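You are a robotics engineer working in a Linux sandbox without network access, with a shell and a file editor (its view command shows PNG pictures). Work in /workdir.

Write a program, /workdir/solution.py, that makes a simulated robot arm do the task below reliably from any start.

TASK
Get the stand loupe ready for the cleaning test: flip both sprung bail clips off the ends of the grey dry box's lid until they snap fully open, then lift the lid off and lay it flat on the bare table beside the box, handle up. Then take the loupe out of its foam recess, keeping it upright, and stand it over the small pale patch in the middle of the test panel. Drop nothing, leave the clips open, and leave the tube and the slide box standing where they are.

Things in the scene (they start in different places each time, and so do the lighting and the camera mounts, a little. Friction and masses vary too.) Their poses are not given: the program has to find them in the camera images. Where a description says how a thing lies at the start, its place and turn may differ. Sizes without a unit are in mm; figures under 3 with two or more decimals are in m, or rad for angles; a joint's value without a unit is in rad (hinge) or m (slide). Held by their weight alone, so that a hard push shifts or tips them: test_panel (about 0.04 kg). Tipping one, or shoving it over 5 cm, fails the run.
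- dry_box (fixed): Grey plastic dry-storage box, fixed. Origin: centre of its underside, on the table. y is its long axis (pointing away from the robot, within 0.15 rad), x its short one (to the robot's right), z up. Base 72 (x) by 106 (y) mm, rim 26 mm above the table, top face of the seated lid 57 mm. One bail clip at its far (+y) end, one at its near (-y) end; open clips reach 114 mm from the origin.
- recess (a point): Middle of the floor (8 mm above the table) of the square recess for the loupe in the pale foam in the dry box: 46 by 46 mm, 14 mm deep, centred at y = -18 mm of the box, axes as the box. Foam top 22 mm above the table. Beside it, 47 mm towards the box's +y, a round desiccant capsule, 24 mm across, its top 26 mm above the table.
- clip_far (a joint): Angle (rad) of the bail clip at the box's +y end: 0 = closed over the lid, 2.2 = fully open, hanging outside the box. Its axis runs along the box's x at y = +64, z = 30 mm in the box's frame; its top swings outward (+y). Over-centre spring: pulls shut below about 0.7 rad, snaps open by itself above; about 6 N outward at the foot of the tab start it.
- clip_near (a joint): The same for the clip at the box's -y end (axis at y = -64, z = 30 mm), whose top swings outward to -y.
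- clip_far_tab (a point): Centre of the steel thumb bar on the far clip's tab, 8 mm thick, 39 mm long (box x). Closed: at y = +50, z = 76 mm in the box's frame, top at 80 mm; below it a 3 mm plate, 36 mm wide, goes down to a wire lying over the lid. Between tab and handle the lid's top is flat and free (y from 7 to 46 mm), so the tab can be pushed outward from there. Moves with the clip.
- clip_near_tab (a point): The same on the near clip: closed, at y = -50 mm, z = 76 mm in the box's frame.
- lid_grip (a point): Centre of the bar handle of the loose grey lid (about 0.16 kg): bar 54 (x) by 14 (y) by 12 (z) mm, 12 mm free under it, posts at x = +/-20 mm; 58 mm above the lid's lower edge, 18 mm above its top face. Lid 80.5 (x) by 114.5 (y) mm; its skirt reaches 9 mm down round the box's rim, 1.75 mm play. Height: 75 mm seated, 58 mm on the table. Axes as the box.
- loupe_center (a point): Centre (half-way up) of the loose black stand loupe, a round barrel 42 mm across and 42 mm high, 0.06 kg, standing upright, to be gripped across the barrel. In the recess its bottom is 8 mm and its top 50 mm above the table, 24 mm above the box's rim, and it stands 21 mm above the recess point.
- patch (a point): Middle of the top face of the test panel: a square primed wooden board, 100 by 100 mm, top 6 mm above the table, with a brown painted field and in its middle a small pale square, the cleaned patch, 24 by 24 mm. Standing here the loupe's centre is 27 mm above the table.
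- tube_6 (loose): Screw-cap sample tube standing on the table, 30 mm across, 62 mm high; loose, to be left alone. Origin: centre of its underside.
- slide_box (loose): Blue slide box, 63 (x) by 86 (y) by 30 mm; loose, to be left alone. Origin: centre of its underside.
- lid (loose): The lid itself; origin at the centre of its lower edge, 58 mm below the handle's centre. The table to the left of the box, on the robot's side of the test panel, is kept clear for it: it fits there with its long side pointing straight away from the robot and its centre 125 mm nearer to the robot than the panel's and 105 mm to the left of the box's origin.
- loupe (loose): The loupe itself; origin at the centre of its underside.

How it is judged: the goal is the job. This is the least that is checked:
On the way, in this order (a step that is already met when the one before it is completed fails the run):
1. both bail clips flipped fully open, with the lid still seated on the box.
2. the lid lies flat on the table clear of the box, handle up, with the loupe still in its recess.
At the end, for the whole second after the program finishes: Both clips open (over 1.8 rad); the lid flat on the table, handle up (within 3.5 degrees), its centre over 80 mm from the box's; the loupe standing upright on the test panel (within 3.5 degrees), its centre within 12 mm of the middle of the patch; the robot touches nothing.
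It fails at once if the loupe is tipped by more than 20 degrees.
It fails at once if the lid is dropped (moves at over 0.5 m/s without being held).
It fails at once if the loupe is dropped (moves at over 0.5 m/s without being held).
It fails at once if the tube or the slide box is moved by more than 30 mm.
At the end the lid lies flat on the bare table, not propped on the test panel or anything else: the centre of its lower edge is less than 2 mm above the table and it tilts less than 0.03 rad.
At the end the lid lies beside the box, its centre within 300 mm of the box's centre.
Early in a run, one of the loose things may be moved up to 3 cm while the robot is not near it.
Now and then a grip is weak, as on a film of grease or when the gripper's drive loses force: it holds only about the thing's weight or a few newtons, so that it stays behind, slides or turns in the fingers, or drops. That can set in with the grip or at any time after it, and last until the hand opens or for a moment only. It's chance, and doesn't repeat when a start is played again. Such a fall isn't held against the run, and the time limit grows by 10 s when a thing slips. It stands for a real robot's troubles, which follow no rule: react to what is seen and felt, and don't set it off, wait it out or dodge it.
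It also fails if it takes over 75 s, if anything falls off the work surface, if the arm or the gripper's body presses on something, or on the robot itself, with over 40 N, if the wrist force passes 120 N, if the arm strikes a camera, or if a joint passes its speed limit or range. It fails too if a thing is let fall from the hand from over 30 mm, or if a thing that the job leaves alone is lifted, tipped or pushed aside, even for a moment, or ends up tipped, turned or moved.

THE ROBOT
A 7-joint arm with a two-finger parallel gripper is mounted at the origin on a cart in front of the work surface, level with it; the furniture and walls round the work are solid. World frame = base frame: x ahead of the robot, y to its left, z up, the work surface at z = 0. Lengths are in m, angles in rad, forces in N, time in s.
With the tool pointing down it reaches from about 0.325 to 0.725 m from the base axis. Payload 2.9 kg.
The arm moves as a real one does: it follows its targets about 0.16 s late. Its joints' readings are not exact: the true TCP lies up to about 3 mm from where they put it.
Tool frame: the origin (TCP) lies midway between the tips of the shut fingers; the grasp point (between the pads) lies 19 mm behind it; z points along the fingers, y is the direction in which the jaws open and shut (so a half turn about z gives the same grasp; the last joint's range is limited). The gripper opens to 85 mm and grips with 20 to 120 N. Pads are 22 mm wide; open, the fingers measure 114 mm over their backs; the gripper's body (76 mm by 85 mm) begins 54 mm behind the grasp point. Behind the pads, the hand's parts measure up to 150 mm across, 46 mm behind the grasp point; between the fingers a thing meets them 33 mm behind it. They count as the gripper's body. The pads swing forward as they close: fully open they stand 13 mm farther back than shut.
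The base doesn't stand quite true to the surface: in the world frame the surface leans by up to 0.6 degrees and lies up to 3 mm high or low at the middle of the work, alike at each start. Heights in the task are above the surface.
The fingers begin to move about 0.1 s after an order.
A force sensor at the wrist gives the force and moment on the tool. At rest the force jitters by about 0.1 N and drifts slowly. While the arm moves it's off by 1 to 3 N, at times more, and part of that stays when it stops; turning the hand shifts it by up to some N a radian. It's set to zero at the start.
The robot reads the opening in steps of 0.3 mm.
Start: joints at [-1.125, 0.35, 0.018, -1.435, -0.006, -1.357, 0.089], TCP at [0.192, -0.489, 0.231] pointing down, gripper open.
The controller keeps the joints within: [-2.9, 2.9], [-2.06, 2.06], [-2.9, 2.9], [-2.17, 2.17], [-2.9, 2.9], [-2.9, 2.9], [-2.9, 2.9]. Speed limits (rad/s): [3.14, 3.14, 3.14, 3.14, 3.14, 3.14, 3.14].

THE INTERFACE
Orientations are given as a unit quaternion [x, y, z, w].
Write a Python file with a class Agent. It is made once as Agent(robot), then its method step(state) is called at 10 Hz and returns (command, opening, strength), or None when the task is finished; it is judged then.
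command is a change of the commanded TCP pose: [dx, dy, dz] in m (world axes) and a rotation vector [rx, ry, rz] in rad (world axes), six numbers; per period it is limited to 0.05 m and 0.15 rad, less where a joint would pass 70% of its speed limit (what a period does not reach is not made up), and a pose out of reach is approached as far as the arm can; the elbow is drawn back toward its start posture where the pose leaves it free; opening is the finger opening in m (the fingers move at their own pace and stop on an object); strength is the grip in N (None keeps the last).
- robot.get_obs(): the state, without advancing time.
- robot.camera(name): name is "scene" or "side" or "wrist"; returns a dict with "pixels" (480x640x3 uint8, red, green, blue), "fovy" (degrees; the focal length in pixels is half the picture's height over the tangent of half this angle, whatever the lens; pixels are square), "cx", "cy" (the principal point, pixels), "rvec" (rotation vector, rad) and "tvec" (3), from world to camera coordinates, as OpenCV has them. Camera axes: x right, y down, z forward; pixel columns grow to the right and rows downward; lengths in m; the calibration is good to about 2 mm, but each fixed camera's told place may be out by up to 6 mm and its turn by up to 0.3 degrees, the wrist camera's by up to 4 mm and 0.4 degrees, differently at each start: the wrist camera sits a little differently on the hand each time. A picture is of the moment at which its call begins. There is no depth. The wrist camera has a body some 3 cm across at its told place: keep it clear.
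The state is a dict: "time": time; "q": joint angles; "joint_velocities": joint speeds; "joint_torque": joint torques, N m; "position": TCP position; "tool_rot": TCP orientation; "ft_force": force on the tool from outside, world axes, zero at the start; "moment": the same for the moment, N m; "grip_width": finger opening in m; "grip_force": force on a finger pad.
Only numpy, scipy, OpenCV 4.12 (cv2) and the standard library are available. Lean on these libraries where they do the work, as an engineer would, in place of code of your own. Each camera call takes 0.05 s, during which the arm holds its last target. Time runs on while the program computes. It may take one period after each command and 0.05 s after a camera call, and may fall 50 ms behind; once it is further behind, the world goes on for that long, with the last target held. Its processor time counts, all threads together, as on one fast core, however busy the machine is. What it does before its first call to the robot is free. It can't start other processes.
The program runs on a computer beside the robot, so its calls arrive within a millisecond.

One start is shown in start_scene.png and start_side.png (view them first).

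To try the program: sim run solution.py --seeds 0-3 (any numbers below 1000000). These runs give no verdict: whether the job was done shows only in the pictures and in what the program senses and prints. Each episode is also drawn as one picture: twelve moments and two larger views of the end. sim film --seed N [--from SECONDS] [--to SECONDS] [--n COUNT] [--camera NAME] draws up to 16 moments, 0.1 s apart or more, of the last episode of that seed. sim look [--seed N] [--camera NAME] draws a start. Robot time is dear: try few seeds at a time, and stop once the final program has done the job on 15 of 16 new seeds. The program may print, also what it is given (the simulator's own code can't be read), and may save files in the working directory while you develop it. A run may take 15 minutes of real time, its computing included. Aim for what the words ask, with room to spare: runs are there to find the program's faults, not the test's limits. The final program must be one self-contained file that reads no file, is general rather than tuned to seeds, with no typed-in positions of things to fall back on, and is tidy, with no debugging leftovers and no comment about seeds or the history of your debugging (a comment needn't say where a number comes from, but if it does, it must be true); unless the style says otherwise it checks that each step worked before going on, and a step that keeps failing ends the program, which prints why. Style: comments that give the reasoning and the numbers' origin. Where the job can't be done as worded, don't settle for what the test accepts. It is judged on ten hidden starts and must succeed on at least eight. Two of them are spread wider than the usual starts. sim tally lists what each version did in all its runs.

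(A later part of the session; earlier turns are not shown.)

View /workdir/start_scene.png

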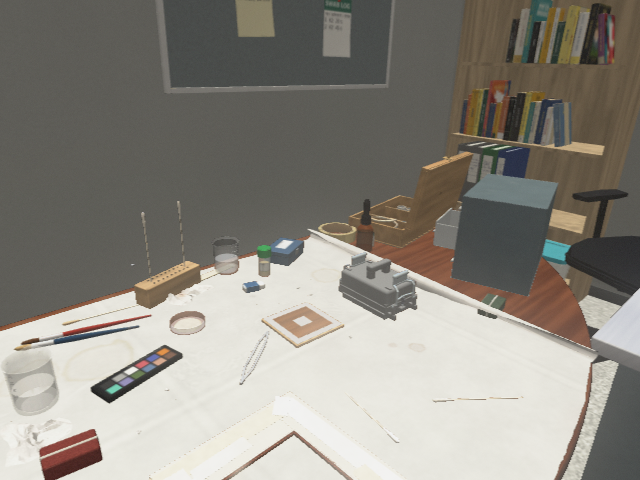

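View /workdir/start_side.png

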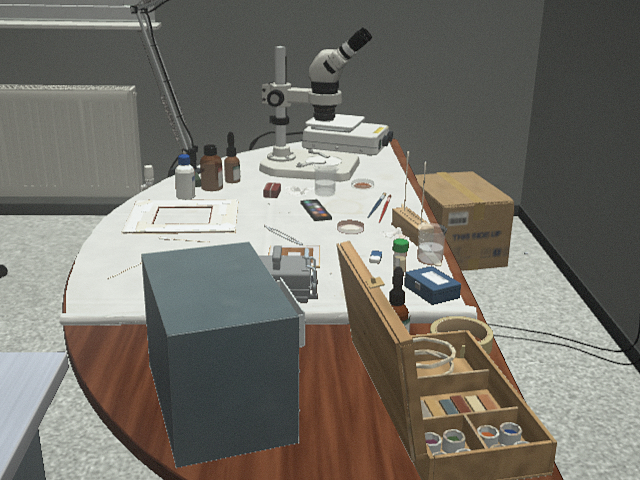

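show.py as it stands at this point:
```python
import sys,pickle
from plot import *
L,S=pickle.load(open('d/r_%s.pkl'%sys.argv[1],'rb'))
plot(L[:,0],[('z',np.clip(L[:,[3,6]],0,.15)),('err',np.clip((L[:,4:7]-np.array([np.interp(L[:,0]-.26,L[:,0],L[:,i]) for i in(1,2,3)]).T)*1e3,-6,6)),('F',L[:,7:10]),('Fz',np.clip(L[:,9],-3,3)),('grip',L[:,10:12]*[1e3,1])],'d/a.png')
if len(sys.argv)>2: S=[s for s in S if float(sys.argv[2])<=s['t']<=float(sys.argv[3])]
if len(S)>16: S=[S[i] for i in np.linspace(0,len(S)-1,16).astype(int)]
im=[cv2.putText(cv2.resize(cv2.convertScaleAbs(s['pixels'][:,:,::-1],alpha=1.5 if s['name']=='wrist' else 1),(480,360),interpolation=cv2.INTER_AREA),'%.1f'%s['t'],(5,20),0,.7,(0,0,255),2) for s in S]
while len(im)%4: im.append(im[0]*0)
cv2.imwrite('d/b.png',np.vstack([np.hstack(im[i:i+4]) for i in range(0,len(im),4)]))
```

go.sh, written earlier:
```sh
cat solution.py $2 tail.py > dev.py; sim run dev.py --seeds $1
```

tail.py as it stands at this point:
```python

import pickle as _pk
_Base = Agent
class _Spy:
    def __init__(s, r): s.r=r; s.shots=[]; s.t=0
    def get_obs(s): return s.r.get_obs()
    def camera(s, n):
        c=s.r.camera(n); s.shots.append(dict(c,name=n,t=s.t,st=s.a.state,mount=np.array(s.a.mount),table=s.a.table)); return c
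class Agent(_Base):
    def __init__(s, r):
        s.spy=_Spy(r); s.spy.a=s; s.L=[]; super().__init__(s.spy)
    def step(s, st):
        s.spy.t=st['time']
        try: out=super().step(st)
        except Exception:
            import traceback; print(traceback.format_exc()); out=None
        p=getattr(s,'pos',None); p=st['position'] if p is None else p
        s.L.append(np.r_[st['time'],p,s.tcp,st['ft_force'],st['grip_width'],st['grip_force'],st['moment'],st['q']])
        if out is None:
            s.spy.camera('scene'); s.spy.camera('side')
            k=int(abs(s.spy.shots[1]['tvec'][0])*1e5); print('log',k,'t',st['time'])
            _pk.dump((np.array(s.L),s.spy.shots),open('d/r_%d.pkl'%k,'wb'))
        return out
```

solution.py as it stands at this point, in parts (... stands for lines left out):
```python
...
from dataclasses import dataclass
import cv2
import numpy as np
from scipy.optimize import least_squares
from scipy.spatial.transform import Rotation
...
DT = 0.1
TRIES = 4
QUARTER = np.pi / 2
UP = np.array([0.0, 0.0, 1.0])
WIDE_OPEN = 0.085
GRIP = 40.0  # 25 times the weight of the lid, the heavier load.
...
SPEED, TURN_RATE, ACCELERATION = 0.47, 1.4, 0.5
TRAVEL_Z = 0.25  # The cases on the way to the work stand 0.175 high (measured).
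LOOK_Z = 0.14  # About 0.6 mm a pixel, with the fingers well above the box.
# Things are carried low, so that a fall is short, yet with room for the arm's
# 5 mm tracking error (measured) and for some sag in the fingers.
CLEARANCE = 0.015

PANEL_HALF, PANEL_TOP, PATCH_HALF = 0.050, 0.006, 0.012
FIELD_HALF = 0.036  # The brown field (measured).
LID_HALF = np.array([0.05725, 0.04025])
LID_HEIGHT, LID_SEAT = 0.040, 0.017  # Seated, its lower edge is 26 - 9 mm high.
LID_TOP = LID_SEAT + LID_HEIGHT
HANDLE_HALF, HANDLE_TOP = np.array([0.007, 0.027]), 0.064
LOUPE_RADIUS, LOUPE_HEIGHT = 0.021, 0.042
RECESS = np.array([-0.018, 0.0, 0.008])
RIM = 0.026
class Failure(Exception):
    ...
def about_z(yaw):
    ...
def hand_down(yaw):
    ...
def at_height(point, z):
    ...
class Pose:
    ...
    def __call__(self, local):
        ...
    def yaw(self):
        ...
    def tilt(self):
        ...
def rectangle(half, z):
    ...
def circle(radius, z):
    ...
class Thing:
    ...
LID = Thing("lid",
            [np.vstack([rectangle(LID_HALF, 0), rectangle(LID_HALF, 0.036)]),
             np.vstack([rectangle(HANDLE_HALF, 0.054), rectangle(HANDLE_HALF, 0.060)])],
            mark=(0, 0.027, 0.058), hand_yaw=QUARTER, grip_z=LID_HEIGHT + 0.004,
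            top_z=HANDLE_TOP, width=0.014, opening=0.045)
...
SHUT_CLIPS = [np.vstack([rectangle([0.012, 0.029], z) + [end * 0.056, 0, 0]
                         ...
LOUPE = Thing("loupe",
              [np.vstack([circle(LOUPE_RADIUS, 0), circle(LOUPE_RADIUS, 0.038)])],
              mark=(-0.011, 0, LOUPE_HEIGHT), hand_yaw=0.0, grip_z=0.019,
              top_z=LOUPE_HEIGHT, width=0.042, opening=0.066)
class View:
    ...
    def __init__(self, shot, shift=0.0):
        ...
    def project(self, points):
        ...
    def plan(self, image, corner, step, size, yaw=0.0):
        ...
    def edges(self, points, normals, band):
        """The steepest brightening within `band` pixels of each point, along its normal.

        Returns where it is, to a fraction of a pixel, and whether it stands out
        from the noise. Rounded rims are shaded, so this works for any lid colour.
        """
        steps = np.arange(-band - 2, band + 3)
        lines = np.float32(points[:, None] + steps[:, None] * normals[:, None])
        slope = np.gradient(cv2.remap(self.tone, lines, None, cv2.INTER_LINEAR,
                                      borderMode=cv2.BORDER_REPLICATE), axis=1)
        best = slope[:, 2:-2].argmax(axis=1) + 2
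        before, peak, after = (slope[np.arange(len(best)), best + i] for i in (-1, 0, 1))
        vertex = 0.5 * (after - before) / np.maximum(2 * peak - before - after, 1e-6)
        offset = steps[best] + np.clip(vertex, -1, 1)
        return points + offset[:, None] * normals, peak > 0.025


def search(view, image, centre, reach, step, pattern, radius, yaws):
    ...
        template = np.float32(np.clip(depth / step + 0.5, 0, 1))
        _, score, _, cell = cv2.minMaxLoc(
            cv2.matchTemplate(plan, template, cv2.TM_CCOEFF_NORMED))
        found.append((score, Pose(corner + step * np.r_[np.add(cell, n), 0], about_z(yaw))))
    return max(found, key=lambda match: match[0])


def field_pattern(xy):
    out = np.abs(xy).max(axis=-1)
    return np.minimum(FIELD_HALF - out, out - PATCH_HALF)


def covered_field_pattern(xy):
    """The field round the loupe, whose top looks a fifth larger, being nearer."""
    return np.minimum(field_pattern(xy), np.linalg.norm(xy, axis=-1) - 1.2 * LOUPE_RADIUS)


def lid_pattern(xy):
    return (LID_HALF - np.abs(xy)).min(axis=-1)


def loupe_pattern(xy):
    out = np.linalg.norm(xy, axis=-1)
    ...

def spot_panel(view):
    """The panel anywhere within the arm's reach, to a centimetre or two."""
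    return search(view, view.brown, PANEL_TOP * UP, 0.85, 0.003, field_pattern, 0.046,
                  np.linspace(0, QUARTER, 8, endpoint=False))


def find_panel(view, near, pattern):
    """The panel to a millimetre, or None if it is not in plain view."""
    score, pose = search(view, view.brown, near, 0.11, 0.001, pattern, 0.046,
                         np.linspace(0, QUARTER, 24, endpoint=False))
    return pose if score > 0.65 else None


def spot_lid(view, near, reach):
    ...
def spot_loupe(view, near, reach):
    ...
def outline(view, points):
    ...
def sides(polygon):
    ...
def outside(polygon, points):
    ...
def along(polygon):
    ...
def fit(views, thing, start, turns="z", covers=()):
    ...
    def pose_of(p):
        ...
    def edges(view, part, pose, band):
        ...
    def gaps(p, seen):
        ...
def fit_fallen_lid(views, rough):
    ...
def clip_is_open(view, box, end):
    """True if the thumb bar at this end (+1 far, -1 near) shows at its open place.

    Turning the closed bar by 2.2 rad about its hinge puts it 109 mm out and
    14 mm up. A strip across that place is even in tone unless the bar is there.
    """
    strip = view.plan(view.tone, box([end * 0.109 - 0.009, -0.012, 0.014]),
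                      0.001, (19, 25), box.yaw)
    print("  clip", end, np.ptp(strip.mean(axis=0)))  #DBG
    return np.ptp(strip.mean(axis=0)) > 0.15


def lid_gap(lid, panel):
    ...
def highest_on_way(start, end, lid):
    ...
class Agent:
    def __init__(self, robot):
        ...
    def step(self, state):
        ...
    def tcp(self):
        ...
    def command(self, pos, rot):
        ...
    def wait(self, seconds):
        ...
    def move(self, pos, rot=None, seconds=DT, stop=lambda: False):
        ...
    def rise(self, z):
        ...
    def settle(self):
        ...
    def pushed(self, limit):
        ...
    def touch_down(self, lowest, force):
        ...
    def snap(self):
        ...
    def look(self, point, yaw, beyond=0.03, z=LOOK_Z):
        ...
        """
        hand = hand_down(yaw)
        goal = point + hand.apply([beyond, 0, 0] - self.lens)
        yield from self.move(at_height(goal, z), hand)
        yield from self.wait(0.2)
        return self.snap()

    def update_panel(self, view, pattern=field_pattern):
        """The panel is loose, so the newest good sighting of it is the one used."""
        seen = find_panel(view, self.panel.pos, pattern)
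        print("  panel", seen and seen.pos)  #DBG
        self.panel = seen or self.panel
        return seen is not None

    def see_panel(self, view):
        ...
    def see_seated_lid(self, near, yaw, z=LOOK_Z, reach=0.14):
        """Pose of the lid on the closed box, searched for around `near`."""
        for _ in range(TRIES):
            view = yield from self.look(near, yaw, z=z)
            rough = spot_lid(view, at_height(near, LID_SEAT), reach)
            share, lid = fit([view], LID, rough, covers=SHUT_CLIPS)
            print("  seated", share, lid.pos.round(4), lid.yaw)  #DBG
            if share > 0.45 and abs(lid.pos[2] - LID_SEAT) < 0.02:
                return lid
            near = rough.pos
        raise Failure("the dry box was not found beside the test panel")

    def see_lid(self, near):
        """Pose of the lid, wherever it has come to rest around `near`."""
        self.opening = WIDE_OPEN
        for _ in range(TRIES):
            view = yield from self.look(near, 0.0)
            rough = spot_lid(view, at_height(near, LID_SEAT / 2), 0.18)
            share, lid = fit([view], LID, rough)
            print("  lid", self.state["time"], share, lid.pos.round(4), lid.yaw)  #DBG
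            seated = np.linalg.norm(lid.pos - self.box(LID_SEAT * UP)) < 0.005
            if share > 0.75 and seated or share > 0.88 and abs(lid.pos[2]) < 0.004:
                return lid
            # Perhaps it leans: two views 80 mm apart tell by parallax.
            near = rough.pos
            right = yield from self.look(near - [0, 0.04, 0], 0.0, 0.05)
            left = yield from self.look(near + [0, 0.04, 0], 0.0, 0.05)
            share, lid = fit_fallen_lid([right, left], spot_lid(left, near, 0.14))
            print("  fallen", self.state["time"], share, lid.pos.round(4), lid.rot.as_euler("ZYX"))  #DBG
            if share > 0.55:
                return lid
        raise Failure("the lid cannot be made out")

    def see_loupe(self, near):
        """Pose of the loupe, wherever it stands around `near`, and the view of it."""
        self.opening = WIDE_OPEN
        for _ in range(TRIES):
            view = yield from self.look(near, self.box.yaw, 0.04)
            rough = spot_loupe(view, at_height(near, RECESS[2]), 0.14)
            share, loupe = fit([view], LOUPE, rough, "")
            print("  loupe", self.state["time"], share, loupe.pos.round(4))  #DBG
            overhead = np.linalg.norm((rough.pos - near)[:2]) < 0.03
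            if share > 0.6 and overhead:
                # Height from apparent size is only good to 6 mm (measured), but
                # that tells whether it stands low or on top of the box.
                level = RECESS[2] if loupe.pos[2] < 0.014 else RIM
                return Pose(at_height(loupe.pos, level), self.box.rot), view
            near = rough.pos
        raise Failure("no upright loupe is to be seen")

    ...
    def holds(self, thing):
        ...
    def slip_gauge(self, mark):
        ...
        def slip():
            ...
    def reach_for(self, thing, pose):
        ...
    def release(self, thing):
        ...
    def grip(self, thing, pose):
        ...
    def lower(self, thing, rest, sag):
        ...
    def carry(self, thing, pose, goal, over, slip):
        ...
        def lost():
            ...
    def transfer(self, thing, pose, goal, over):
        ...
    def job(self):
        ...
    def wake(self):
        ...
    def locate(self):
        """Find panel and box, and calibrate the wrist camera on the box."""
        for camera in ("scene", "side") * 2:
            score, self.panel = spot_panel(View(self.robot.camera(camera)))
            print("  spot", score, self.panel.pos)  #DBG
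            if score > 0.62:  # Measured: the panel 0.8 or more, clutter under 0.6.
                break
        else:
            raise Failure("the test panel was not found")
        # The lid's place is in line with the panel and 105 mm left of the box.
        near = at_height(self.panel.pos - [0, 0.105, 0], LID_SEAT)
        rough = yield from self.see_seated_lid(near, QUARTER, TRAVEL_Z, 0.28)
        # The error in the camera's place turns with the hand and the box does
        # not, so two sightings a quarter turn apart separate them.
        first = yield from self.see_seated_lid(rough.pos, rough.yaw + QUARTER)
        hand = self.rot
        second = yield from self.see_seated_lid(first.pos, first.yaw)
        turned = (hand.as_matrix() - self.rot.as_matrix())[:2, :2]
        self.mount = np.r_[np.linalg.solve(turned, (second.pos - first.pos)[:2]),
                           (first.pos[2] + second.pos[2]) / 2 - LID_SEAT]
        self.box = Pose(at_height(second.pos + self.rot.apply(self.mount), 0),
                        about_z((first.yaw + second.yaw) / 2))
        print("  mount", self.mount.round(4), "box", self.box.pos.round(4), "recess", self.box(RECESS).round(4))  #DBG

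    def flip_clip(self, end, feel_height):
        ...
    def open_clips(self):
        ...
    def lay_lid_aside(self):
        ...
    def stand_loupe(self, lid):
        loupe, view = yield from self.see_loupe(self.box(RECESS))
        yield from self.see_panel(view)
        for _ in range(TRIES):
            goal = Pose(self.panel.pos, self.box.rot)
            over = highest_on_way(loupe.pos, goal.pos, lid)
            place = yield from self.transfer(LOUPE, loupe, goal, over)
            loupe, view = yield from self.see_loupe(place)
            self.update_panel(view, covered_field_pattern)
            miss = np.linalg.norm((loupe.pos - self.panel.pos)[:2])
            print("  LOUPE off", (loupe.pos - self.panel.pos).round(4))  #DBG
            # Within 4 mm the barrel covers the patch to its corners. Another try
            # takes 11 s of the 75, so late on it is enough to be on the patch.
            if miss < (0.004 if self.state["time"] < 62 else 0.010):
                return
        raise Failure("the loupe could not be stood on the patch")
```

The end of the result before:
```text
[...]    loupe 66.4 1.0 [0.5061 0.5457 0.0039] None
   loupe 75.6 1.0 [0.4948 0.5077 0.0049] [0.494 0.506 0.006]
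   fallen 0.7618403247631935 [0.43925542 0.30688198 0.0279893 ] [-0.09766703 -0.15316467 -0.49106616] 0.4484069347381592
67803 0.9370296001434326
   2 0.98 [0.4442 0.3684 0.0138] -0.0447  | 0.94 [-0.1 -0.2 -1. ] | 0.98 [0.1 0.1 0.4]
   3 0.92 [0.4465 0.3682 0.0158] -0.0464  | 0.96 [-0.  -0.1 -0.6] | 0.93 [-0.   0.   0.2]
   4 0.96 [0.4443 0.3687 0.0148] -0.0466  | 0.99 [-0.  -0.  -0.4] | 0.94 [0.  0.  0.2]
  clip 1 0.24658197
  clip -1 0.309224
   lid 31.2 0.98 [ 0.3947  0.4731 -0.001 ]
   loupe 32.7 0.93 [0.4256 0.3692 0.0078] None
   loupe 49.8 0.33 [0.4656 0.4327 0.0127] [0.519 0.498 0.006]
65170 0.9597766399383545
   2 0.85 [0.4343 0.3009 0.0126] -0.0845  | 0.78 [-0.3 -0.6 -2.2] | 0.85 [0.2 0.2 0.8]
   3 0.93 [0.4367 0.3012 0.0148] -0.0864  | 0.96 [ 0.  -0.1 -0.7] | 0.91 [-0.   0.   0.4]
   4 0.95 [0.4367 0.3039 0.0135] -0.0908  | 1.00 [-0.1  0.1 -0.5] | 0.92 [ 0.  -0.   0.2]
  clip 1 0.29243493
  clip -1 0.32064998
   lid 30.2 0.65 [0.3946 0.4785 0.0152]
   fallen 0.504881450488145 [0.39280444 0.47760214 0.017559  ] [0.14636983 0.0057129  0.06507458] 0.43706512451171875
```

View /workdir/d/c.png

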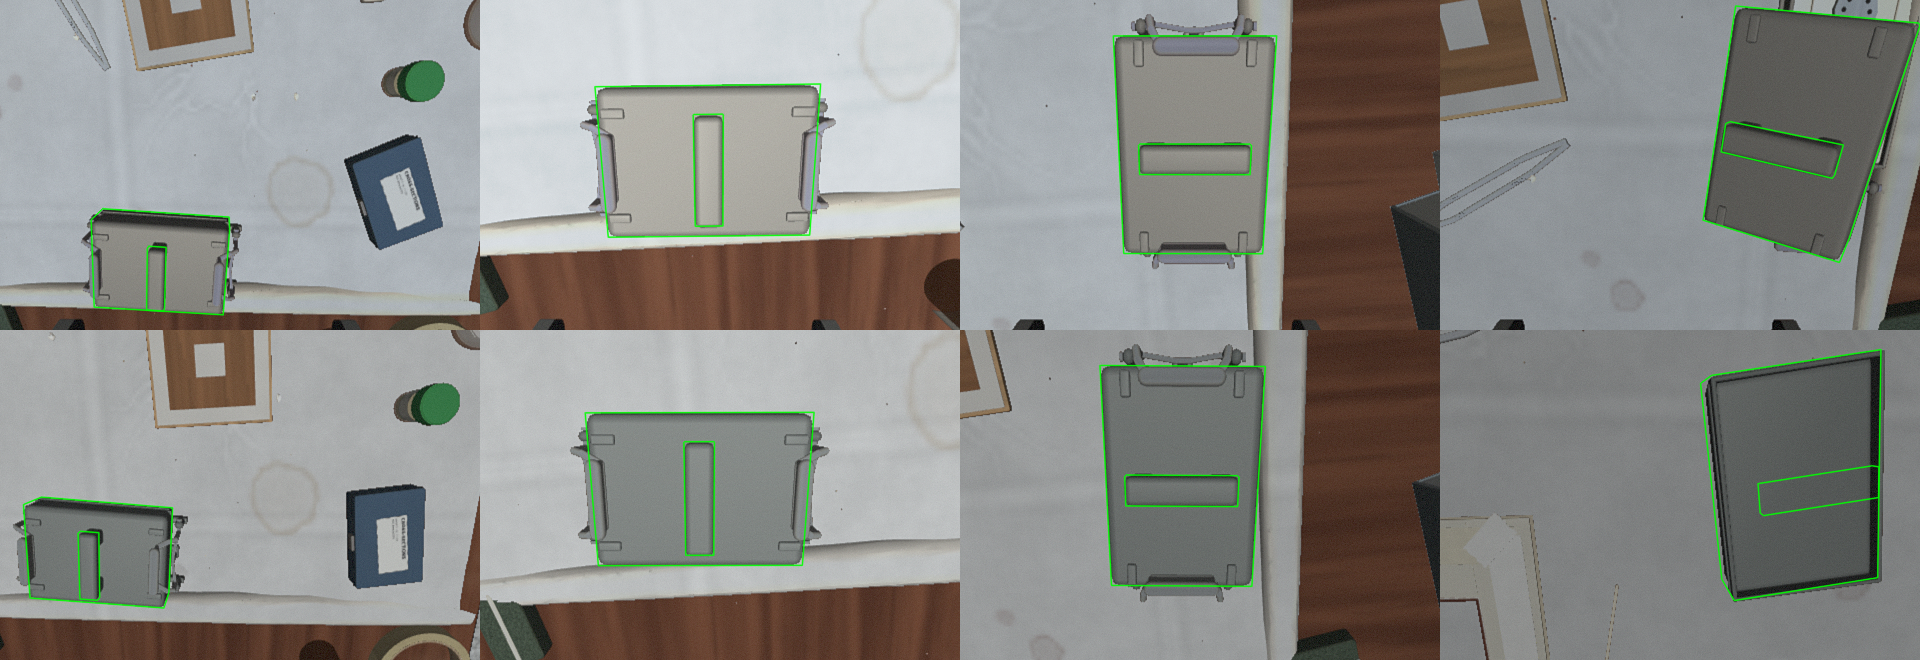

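```bash
cd /workdir; python3 - <<'E'
s=open('solution.py').read()
def rep(a,b):
    global s
    assert s.count(a)==1,a
    s=s.replace(a,b)
rep("if share > 0.55:","if share > 0.6:")
rep("share > 0.45 and","share > 0.6 and")
rep('"the lid cannot be made out"','"no lid with its handle up is to be seen"')
rep('''            if share > 0.75 and seated or share > 0.88 and abs(lid.pos[2]) < 0.004:''','''            if (seated and share > 0.6) or (abs(lid.pos[2]) < 0.004 and share > CLEAN_FIT):''')
s=s.replace("share > 0.6","share > FAIR_FIT")
rep("\nPANEL_HALF, PANEL_TOP","""# Share of an outline that lies on picture edges. Measured: over 0.9 for a thing
# in plain view, about 0.7 seen aslant or leaning, 0.5 or less once toppled.
FAIR_FIT, CLEAN_FIT = 0.6, 0.85

PANEL_HALF, PANEL_TOP""")
s=s.replace("0.5 or less once toppled","about 0.5 once toppled")
a=s.index("                # Height from apparent size is only");b=s.index("                return Pose(at_height(loupe.pos, level)")
s=s[:a]+'''                # Height from apparent size is rough; the recess's is known.
                seated = np.linalg.norm(loupe.pos - self.box(RECESS)) < 0.008
                level = RECESS[2] if seated else loupe.pos[2]
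'''+s[b:]
rep("np.ptp(strip.mean(axis=0)) > 0.15","np.ptp(strip.mean(axis=0)) > 0.12  # Measured: the bar over 0.2, stains 0.06.")
open('solution.py','w').write(s)
E
sh go.sh 8-13 | grep -v "spot\|clip 1\|clip -1\|drawn\|printed"
```

```text
seed 8: ran (46.75 s)
  peaks (forces smoothed over 0.04 s; joint_speed as a share of its limit): {'wrist_N': 12.19, 'joint_speed': 0.43}
      seated 0.9642857142857143 [0.4783 0.324  0.0114] 0.07456862946426968
      seated 0.9656488549618321 [0.4797 0.3237 0.0134] 0.07243494899121435
      seated 0.9622641509433962 [0.4783 0.327  0.0133] 0.0732916743872129
      mount [ 0.0023  0.0011 -0.0037] box [0.4806 0.326  0.    ] recess [0.4626 0.3247 0.008 ]
      table -0.0027148126354935506
      panel [0.488 0.487 0.006]
      slip 25.4 1.0 (10, 30) 41.36387765407562 0.013068
      slip 26.4 1.0 (10, 30) 41.36414587497711 0.013068
      slip 27.9 1.0 (10, 30) 41.364015340805054 0.013068
      down 0.043750124493961935 0.044 [ 0.0002 -0.0004 -0.0003] 43.157835602760315
      lid 33.3 0.9720496894409938 [ 0.3576  0.4294 -0.0005] -0.004798214910997291
      LID off [-0.0004 -0.0016 -0.0005] 0.024592096517315087
      loupe 34.95 0.927710843373494 [0.462  0.3245 0.0079]
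      panel [0.489 0.486 0.006]
      slip 38.5 0.99 (10, 30) 40.27548319660127 0.039798
      slip 39.5 0.92 (10, 30) 40.27498966315761 0.039798
      slip 41.0 0.91 (8, 30) 40.28118116548285 0.039798
      down 0.024220661146659064 0.025 [-0.0006  0.0004 -0.0008] 40.952856140211225
      loupe 45.3 1.0 [0.4886 0.4874 0.0055]
      panel [0.485 0.486 0.006]
      LOUPE off [ 0.0036  0.0014 -0.0005]
    Done: clips open, lid on the table, loupe on the patch.
    log 66013 t 45.3
seed 9: ran (48.4 s)
  peaks (forces smoothed over 0.04 s; joint_speed as a share of its limit): {'wrist_N': 11.13, 'joint_speed': 0.44}
      seated 0.8343558282208589 [0.4548 0.2889 0.0124] 0.07488708084482401
      seated 0.9315589353612167 [0.4569 0.2881 0.0149] 0.0728156966527927
      seated 0.9734848484848485 [0.4547 0.2867 0.0139] 0.07238333303919979
      mount [ 0.0006 -0.0018 -0.0026] box [0.4551 0.2885 0.    ] recess [0.4371 0.2872 0.008 ]
      table -0.0025871616965339947
      panel [0.503 0.474 0.006]
      slip 24.9 1.0 (10, 30) 41.46154761314392 0.013068
      slip 25.8 1.0 (10, 30) 41.462207436561584 0.013068
      slip 27.1 1.0 (10, 30) 41.46446943283081 0.013068
      down 0.042623474405864274 0.044 [-0.      0.     -0.0014] 42.58482277393341
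      lid 32.6 0.9659442724458205 [ 0.3724  0.3938 -0.0012] 0.004074787515106719
      LID off [-0.0006  0.0003 -0.0012] 0.028028729799616292
      loupe 34.15 0.9285714285714286 [0.4371 0.2869 0.0094]
      panel None
      panel [0.501 0.473 0.006]
      slip 40.0 0.98 (8, 30) 40.29739777324721 0.039798
      slip 41.0 0.92 (10, 30) 40.29578020912595 0.039798
      slip 42.6 0.91 (10, 29) 40.299890893511474 0.039798
      down 0.024550144716933526 0.025 [-0.     -0.0002 -0.0005] 40.82831481588073
      loupe 46.95 1.0 [0.5012 0.4738 0.0065]
      panel [0.5   0.473 0.006]
      LOUPE off [0.0012 0.0008 0.0005]
    Done: clips open, lid on the table, loupe on the patch.
    log 63764 t 46.95
seed 10: ran (47.4 s)
  peaks (forces smoothed over 0.04 s; joint_speed as a share of its limit): {'wrist_N': 11.23, 'joint_speed': 0.44}
      seated 0.9329608938547486 [0.4582 0.2882 0.0132] -0.11200762330205281
      seated 0.946360153256705 [0.4593 0.2867 0.0116] -0.1140805773242056
      seated 0.9692307692307692 [0.4594 0.2933 0.0107] -0.11408147896062806
      mount [ 0.0036  0.0029 -0.0058] box [0.4626 0.29   0.    ] recess [0.4448 0.2921 0.008 ]
      table -0.0025579291855772415
      panel [0.535 0.391 0.006]
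      slip 24.9 1.0 (10, 30) 41.33535146713257 0.013068
      slip 25.8 1.0 (10, 30) 41.336068511009216 0.013068
      slip 27.1 1.0 (10, 30) 41.33225619792938 0.013068
      down 0.04263319938902963 0.044 [-0.     -0.0001 -0.0014] 42.419689893722534
      lid 32.5 0.9685534591194969 [ 0.4045  0.3952 -0.0007] 0.005341393681427026
      LID off [-0.0005  0.0001 -0.0007] 0.020358726747762845
      loupe 33.95 0.9397590361445783 [0.4442 0.2921 0.0077]
      panel None
      panel [0.534 0.391 0.006]
      slip 39.3 0.97 (7, 30) 40.309267927659675 0.039798
      slip 40.2 0.93 (10, 30) 40.315083351451904 0.039798
      slip 41.6 0.86 (10, 31) 40.326068642316386 0.039798
      down 0.02493357794863453 0.025 [-0.     -0.0001 -0.0001] 41.058103650575504
      loupe 45.95 1.0 [0.5345 0.3919 0.0056]
      panel [0.533 0.391 0.006]
      LOUPE off [ 0.0015  0.0009 -0.0004]
    Done: clips open, lid on the table, loupe on the patch.
    log 65849 t 45.95
seed 11: ran (51.9 s)
  peaks (forces smoothed over 0.04 s; joint_speed as a share of its limit): {'wrist_N': 10.9, 'joint_speed': 0.44}
      seated 0.4270833333333333 [ 0.3997  0.3689 -0.0225] -0.1488797452323198
      seated 0.9447513812154696 [0.4053 0.369  0.0107] -0.15085032057945152
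      seated 0.914396887159533 [0.4052 0.368  0.0114] -0.15407811836295013
      seated 0.9382239382239382 [0.3992 0.3717 0.0104] -0.15168707685079402
      mount [ 0.0046 -0.0018 -0.0061] box [0.4041 0.3728 0.    ] recess [0.3863 0.3756 0.008 ]
      table -0.0028936169175349177
      panel None
      panel [0.573 0.433 0.006]
      slip 28.6 1.0 (10, 30) 41.25872790813446 0.013068
      slip 29.6 1.0 (10, 30) 41.25905692577362 0.013068
      slip 30.9 0.99 (10, 30) 41.28588795661926 0.013068
      down 0.04377878272038117 0.044 [-0.0001 -0.0001 -0.0003] 42.64177322387695
      lid 36.3 0.9654088050314465 [ 0.4425  0.4772 -0.0007] -0.0005326421655112881
      LID off [-0.0005 -0.0006 -0.0007] 0.023412532299736888
      loupe 37.75 0.963855421686747 [0.3853 0.3753 0.0077]
      panel None
      panel [0.573 0.433 0.006]
      slip 43.5 0.92 (4, 31) 40.27645128594713 0.039798
      slip 44.5 0.93 (10, 30) 40.276067763923606 0.039798
      slip 46.1 0.81 (14, 29) 40.282612165330534 0.039798
      down 0.02514171387296577 0.025 [ 0.     -0.0002  0.0001] 41.06687734136358
      loupe 50.45 1.0 [0.5749 0.4333 0.0059]
      panel [0.572 0.433 0.006]
      LOUPE off [ 0.0029  0.0003 -0.0001]
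    Done: clips open, lid on the table, loupe on the patch.
    log 66035 t 50.45
seed 12: ran (49.65 s)
  peaks (forces smoothed over 0.04 s; joint_speed as a share of its limit): {'wrist_N': 10.49, 'joint_speed': 0.44}
      seated 0.9076923076923077 [0.404  0.3462 0.0179] -0.10594858155188316
      seated 0.9389312977099237 [0.4053 0.3435 0.0154] -0.10971960021783117
      seated 0.9509433962264151 [0.4059 0.3437 0.0144] -0.10947275552697383
      mount [-0.0002  0.0004 -0.0021] box [0.4057 0.3433 0.    ] recess [0.3878 0.3453 0.008 ]
      table -0.0027910903286854846
      panel None
      panel [0.537 0.457 0.006]
      slip 26.6 1.0 (10, 30) 41.516640186309814 0.013068
      slip 27.6 1.0 (10, 30) 41.51725172996521 0.013068
      slip 28.8 1.0 (10, 30) 41.497095823287964 0.013068
      down 0.04263171475109715 0.044 [ 0.0001 -0.     -0.0014] 42.38907873630524
      lid 34.25 0.9784615384615385 [ 0.4064  0.4491 -0.0006] 0.00014553100552619323
      LID off [-0.0006  0.0008 -0.0006] 0.023326988226066214
      loupe 35.6 0.9404761904761905 [0.3873 0.3452 0.008 ]
      panel None
      panel [0.537 0.457 0.006]
      slip 41.4 0.94 (6, 30) 40.29604018024003 0.039798
      slip 42.3 0.94 (10, 30) 40.3035387044838 0.039798
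      slip 43.9 0.79 (10, 31) 40.31880833827586 0.039798
      down 0.024885330948332323 0.024999999999999994 [-0.     -0.0001 -0.0001] 40.89655416668393
      loupe 48.2 1.0 [0.538  0.4578 0.0064]
      panel [0.536 0.457 0.006]
      LOUPE off [0.002  0.0008 0.0004]
    Done: clips open, lid on the table, loupe on the patch.
    log 64094 t 48.2
seed 13: ran (45.85 s)
  peaks (forces smoothed over 0.04 s; joint_speed as a share of its limit): {'wrist_N': 11.6, 'joint_speed': 0.44}
      seated 0.6358381502890174 [0.4791 0.28   0.0198] -0.08003398989269857
      seated 0.6908396946564885 [0.4796 0.278  0.015 ] -0.08446476741821934
      seated 0.9507575757575758 [0.4763 0.2765 0.0143] -0.08282085202070931
      mount [ 0.0007 -0.0025 -0.0023] box [0.4772 0.2789 0.    ] recess [0.4593 0.2804 0.008 ]
      table -0.0025283792505342226
      panel [0.539 0.415 0.006]
      slip 24.9 1.0 (10, 30) 41.48399770259857 0.013068
      slip 25.8 1.0 (10, 30) 41.48485779762268 0.013068
      slip 27.1 1.0 (10, 30) 41.46602690219879 0.013068
      down 0.04258813995208766 0.044 [-0.     -0.     -0.0014] 42.57944583892822
      lid 32.6 0.9752321981424149 [ 0.4085  0.3838 -0.0009] 0.0040760982618449765
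      LID off [-0.0005 -0.0001 -0.0009] 0.023064976583673014
      loupe 34.05 0.9404761904761905 [0.4592 0.2801 0.0092]
      panel [0.539 0.415 0.006]
      slip 37.6 1.0 (10, 30) 40.3052757284604 0.039798
      slip 38.6 0.94 (10, 30) 40.30900702346116 0.039798
      slip 40.0 0.87 (10, 30) 40.31756943790242 0.039798
      down 0.024251269817327042 0.025 [ 0.     -0.0001 -0.0008] 41.06033344985917
      loupe 44.4 1.0 [0.5395 0.416  0.0069]
      panel [0.536 0.415 0.006]
      LOUPE off [0.0035 0.001  0.0009]
    Done: clips open, lid on the table, loupe on the patch.
    log 63987 t 44.4
6 run
```

```bash
cd /workdir; python3 - <<'E'
s=open('solution.py').read()
def rep(a,b):
    global s
    assert s.count(a)==1,a
    s=s.replace(a,b)
def between(a,b,new):
    global s
    s=s[:s.index(a)]+new+s[s.index(b):]
rep("0, 0.45)\n\n","""0, 0.45)
        # The box may stand at the sheet's edge, so for finding outlines the dark
        # wood beyond it is counted as pale background too.
        self.pale = np.maximum(self.tone, (self.brown - 0.25) / 0.2 * (r > 0.25))

""")
rep("cv2.remap(self.tone,","cv2.remap(self.pale,")
between("def field_pattern","def lid_pattern",'''def square_pattern(xy):
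    return FIELD_HALF - np.abs(xy).max(axis=-1)


def field_pattern(xy):
    return np.minimum(square_pattern(xy), np.abs(xy).max(axis=-1) - PATCH_HALF)


''')
rep('''def find_panel(view, near, pattern):
    """The panel to a millimetre, or None if it is not in plain view."""
    score, pose = search(view, view.brown,''','''def find_panel(view, near, loupe=None):
    """The panel to a millimetre or two, or None if it is not in plain view."""
    brown, pattern = view.brown.copy(), field_pattern
    if loupe is not None:
        # The loupe hides the patch: paint it over and go by the field's border.
        hidden = np.int32(outline(view, loupe(LOUPE.parts[0])))
        brown, pattern = cv2.fillConvexPoly(brown, hidden, 0.45), square_pattern
    score, pose = search(view, brown,''')
rep("view, pattern=field_pattern)","view, loupe=None)");rep("self.panel.pos, pattern)","self.panel.pos, loupe)");rep("view, covered_field_pattern)","view, loupe)")
rep("TRAVEL_Z, 0.28","TRAVEL_Z, 0.32")
open('solution.py','w').write(s)
E
cat > off2.py <<'E'
from solution import *
import pickle
im=[]
for k in (446,66188,68204,67803,65170,66013,63764,65849,66035,64094,63987):
  L,S=pickle.load(open('d/r_%d.pkl'%k,'rb'));v=View(S[1]);sc,pn=spot_panel(v);n=at_height(pn.pos-[0,.105,0],.017)
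  cv2.circle(v.brown,v.project(pn.pos).astype(int),45,0.0,-1);o='%d panel %.2f/%.2f'%(k,sc,spot_panel(v)[0])
  v=View(S[2]);f=lambda:search(v,v.grey,n+.04*UP,.32,.0025,lid_pattern,.075,np.linspace(-QUARTER,QUARTER,36,endpoint=False))
  a,p=f();cv2.circle(v.grey,v.project(p.pos).astype(int),100,0,-1);o+=' lid %.2f/%.2f'%(a,f()[0])
  for j in (2,3,4):
    v=View(S[j]);s,p=fit([v],LID,spot_lid(v,n,.32),covers=SHUT_CLIPS);o+=' %.2f %s'%(s,(p.pos*1e3).round(1))
  s=S[-3];v=View(s,Rotation.from_quat(s['st']['tool_rot']).apply(s['mount']));sh,q=fit([v],LOUPE,spot_loupe(v,at_height(v.eye-[.04,0,0],.008),.14),'');a=find_panel(v,pn.pos,q)
  print(o,round(sh,2),a and ((q.pos-a.pos)*1e3).round(1))
  if k in(66035,63987): im+=[cv2.resize(S[j]['pixels'][:,:,::-1],(480,360)) for j in (2,3,-4,-3)]
cv2.imwrite('d/c.png',np.vstack([np.hstack(im[i:i+4]) for i in range(0,8,4)]))
E
python3 off2.py; python3 show.py 66035
```

View /workdir/d/c.png

View /workdir/d/a.png

```text
446 panel 0.93/0.56 lid 0.85/0.53 0.98 [520.7 369.9  13.6] 0.96 [522.4 369.5  14. ] 0.97 [521.6 371.   13.7] 1.0 [3.5 2.  1.1]
66188 panel 0.92/0.56 lid 0.87/0.59 0.98 [524.7 321.5   9.9] 0.96 [525.7 321.    9.6] 0.96 [525.5 322.2   8.9] 0.45 None
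68204 panel 0.95/0.57 lid 0.82/0.54 0.94 [471.  291.2  16.2] 0.74 [473.3 288.6  27.8] 0.95 [473.5 285.8  10.8] 1.0 [ 0.5  2.7 -2.8]
67803 panel 0.94/0.55 lid 0.92/0.45 0.98 [444.2 368.4  13.8] 0.92 [446.5 368.2  15.8] 0.96 [444.3 368.7  14.8] 0.39 [-56.8 -66.3   1.9]
65170 panel 0.96/0.56 lid 0.84/0.60 0.85 [434.3 300.9  12.6] 0.93 [436.7 301.2  14.8] 0.95 [436.7 303.9  13.5] 0.22 None
66013 panel 0.93/0.55 lid 0.77/0.55 0.96 [478.3 324.   11.4] 0.97 [479.7 323.7  13.4] 0.96 [478.3 327.   13.3] 1.0 [ 2.5  1.4 -0.6]
63764 panel 0.95/0.56 lid 0.84/0.57 0.85 [454.9 289.1  14.2] 0.93 [456.9 288.1  14.9] 0.97 [454.7 286.7  13.9] 1.0 [0.6 0.9 3.2]
65849 panel 0.92/0.56 lid 0.89/0.61 0.93 [458.2 288.2  13.1] 0.94 [459.3 286.7  11.6] 0.97 [459.4 293.3  10.7] 1.0 [ 0.3  0.9 -1.3]
66035 panel 0.95/0.54 lid 0.74/0.64 0.43 [399.7 368.9 -22.5] 0.94 [405.3 369.   10.7] 0.91 [405.2 368.   11.4] 1.0 [ 1.7  1.4 -1.2]
64094 panel 0.98/0.55 lid 0.86/0.69 0.91 [404.  346.2  17.9] 0.94 [405.3 343.5  15.4] 0.95 [405.9 343.7  14.4] 1.0 [ 0.7  0.9 -1.1]
63987 panel 0.98/0.56 lid 0.90/0.59 0.90 [478.6 279.7  17.4] 0.88 [479.6 277.9  17.7] 0.90 [476.4 276.4  14.6] 1.0 [2.7 2.  2.8]
```

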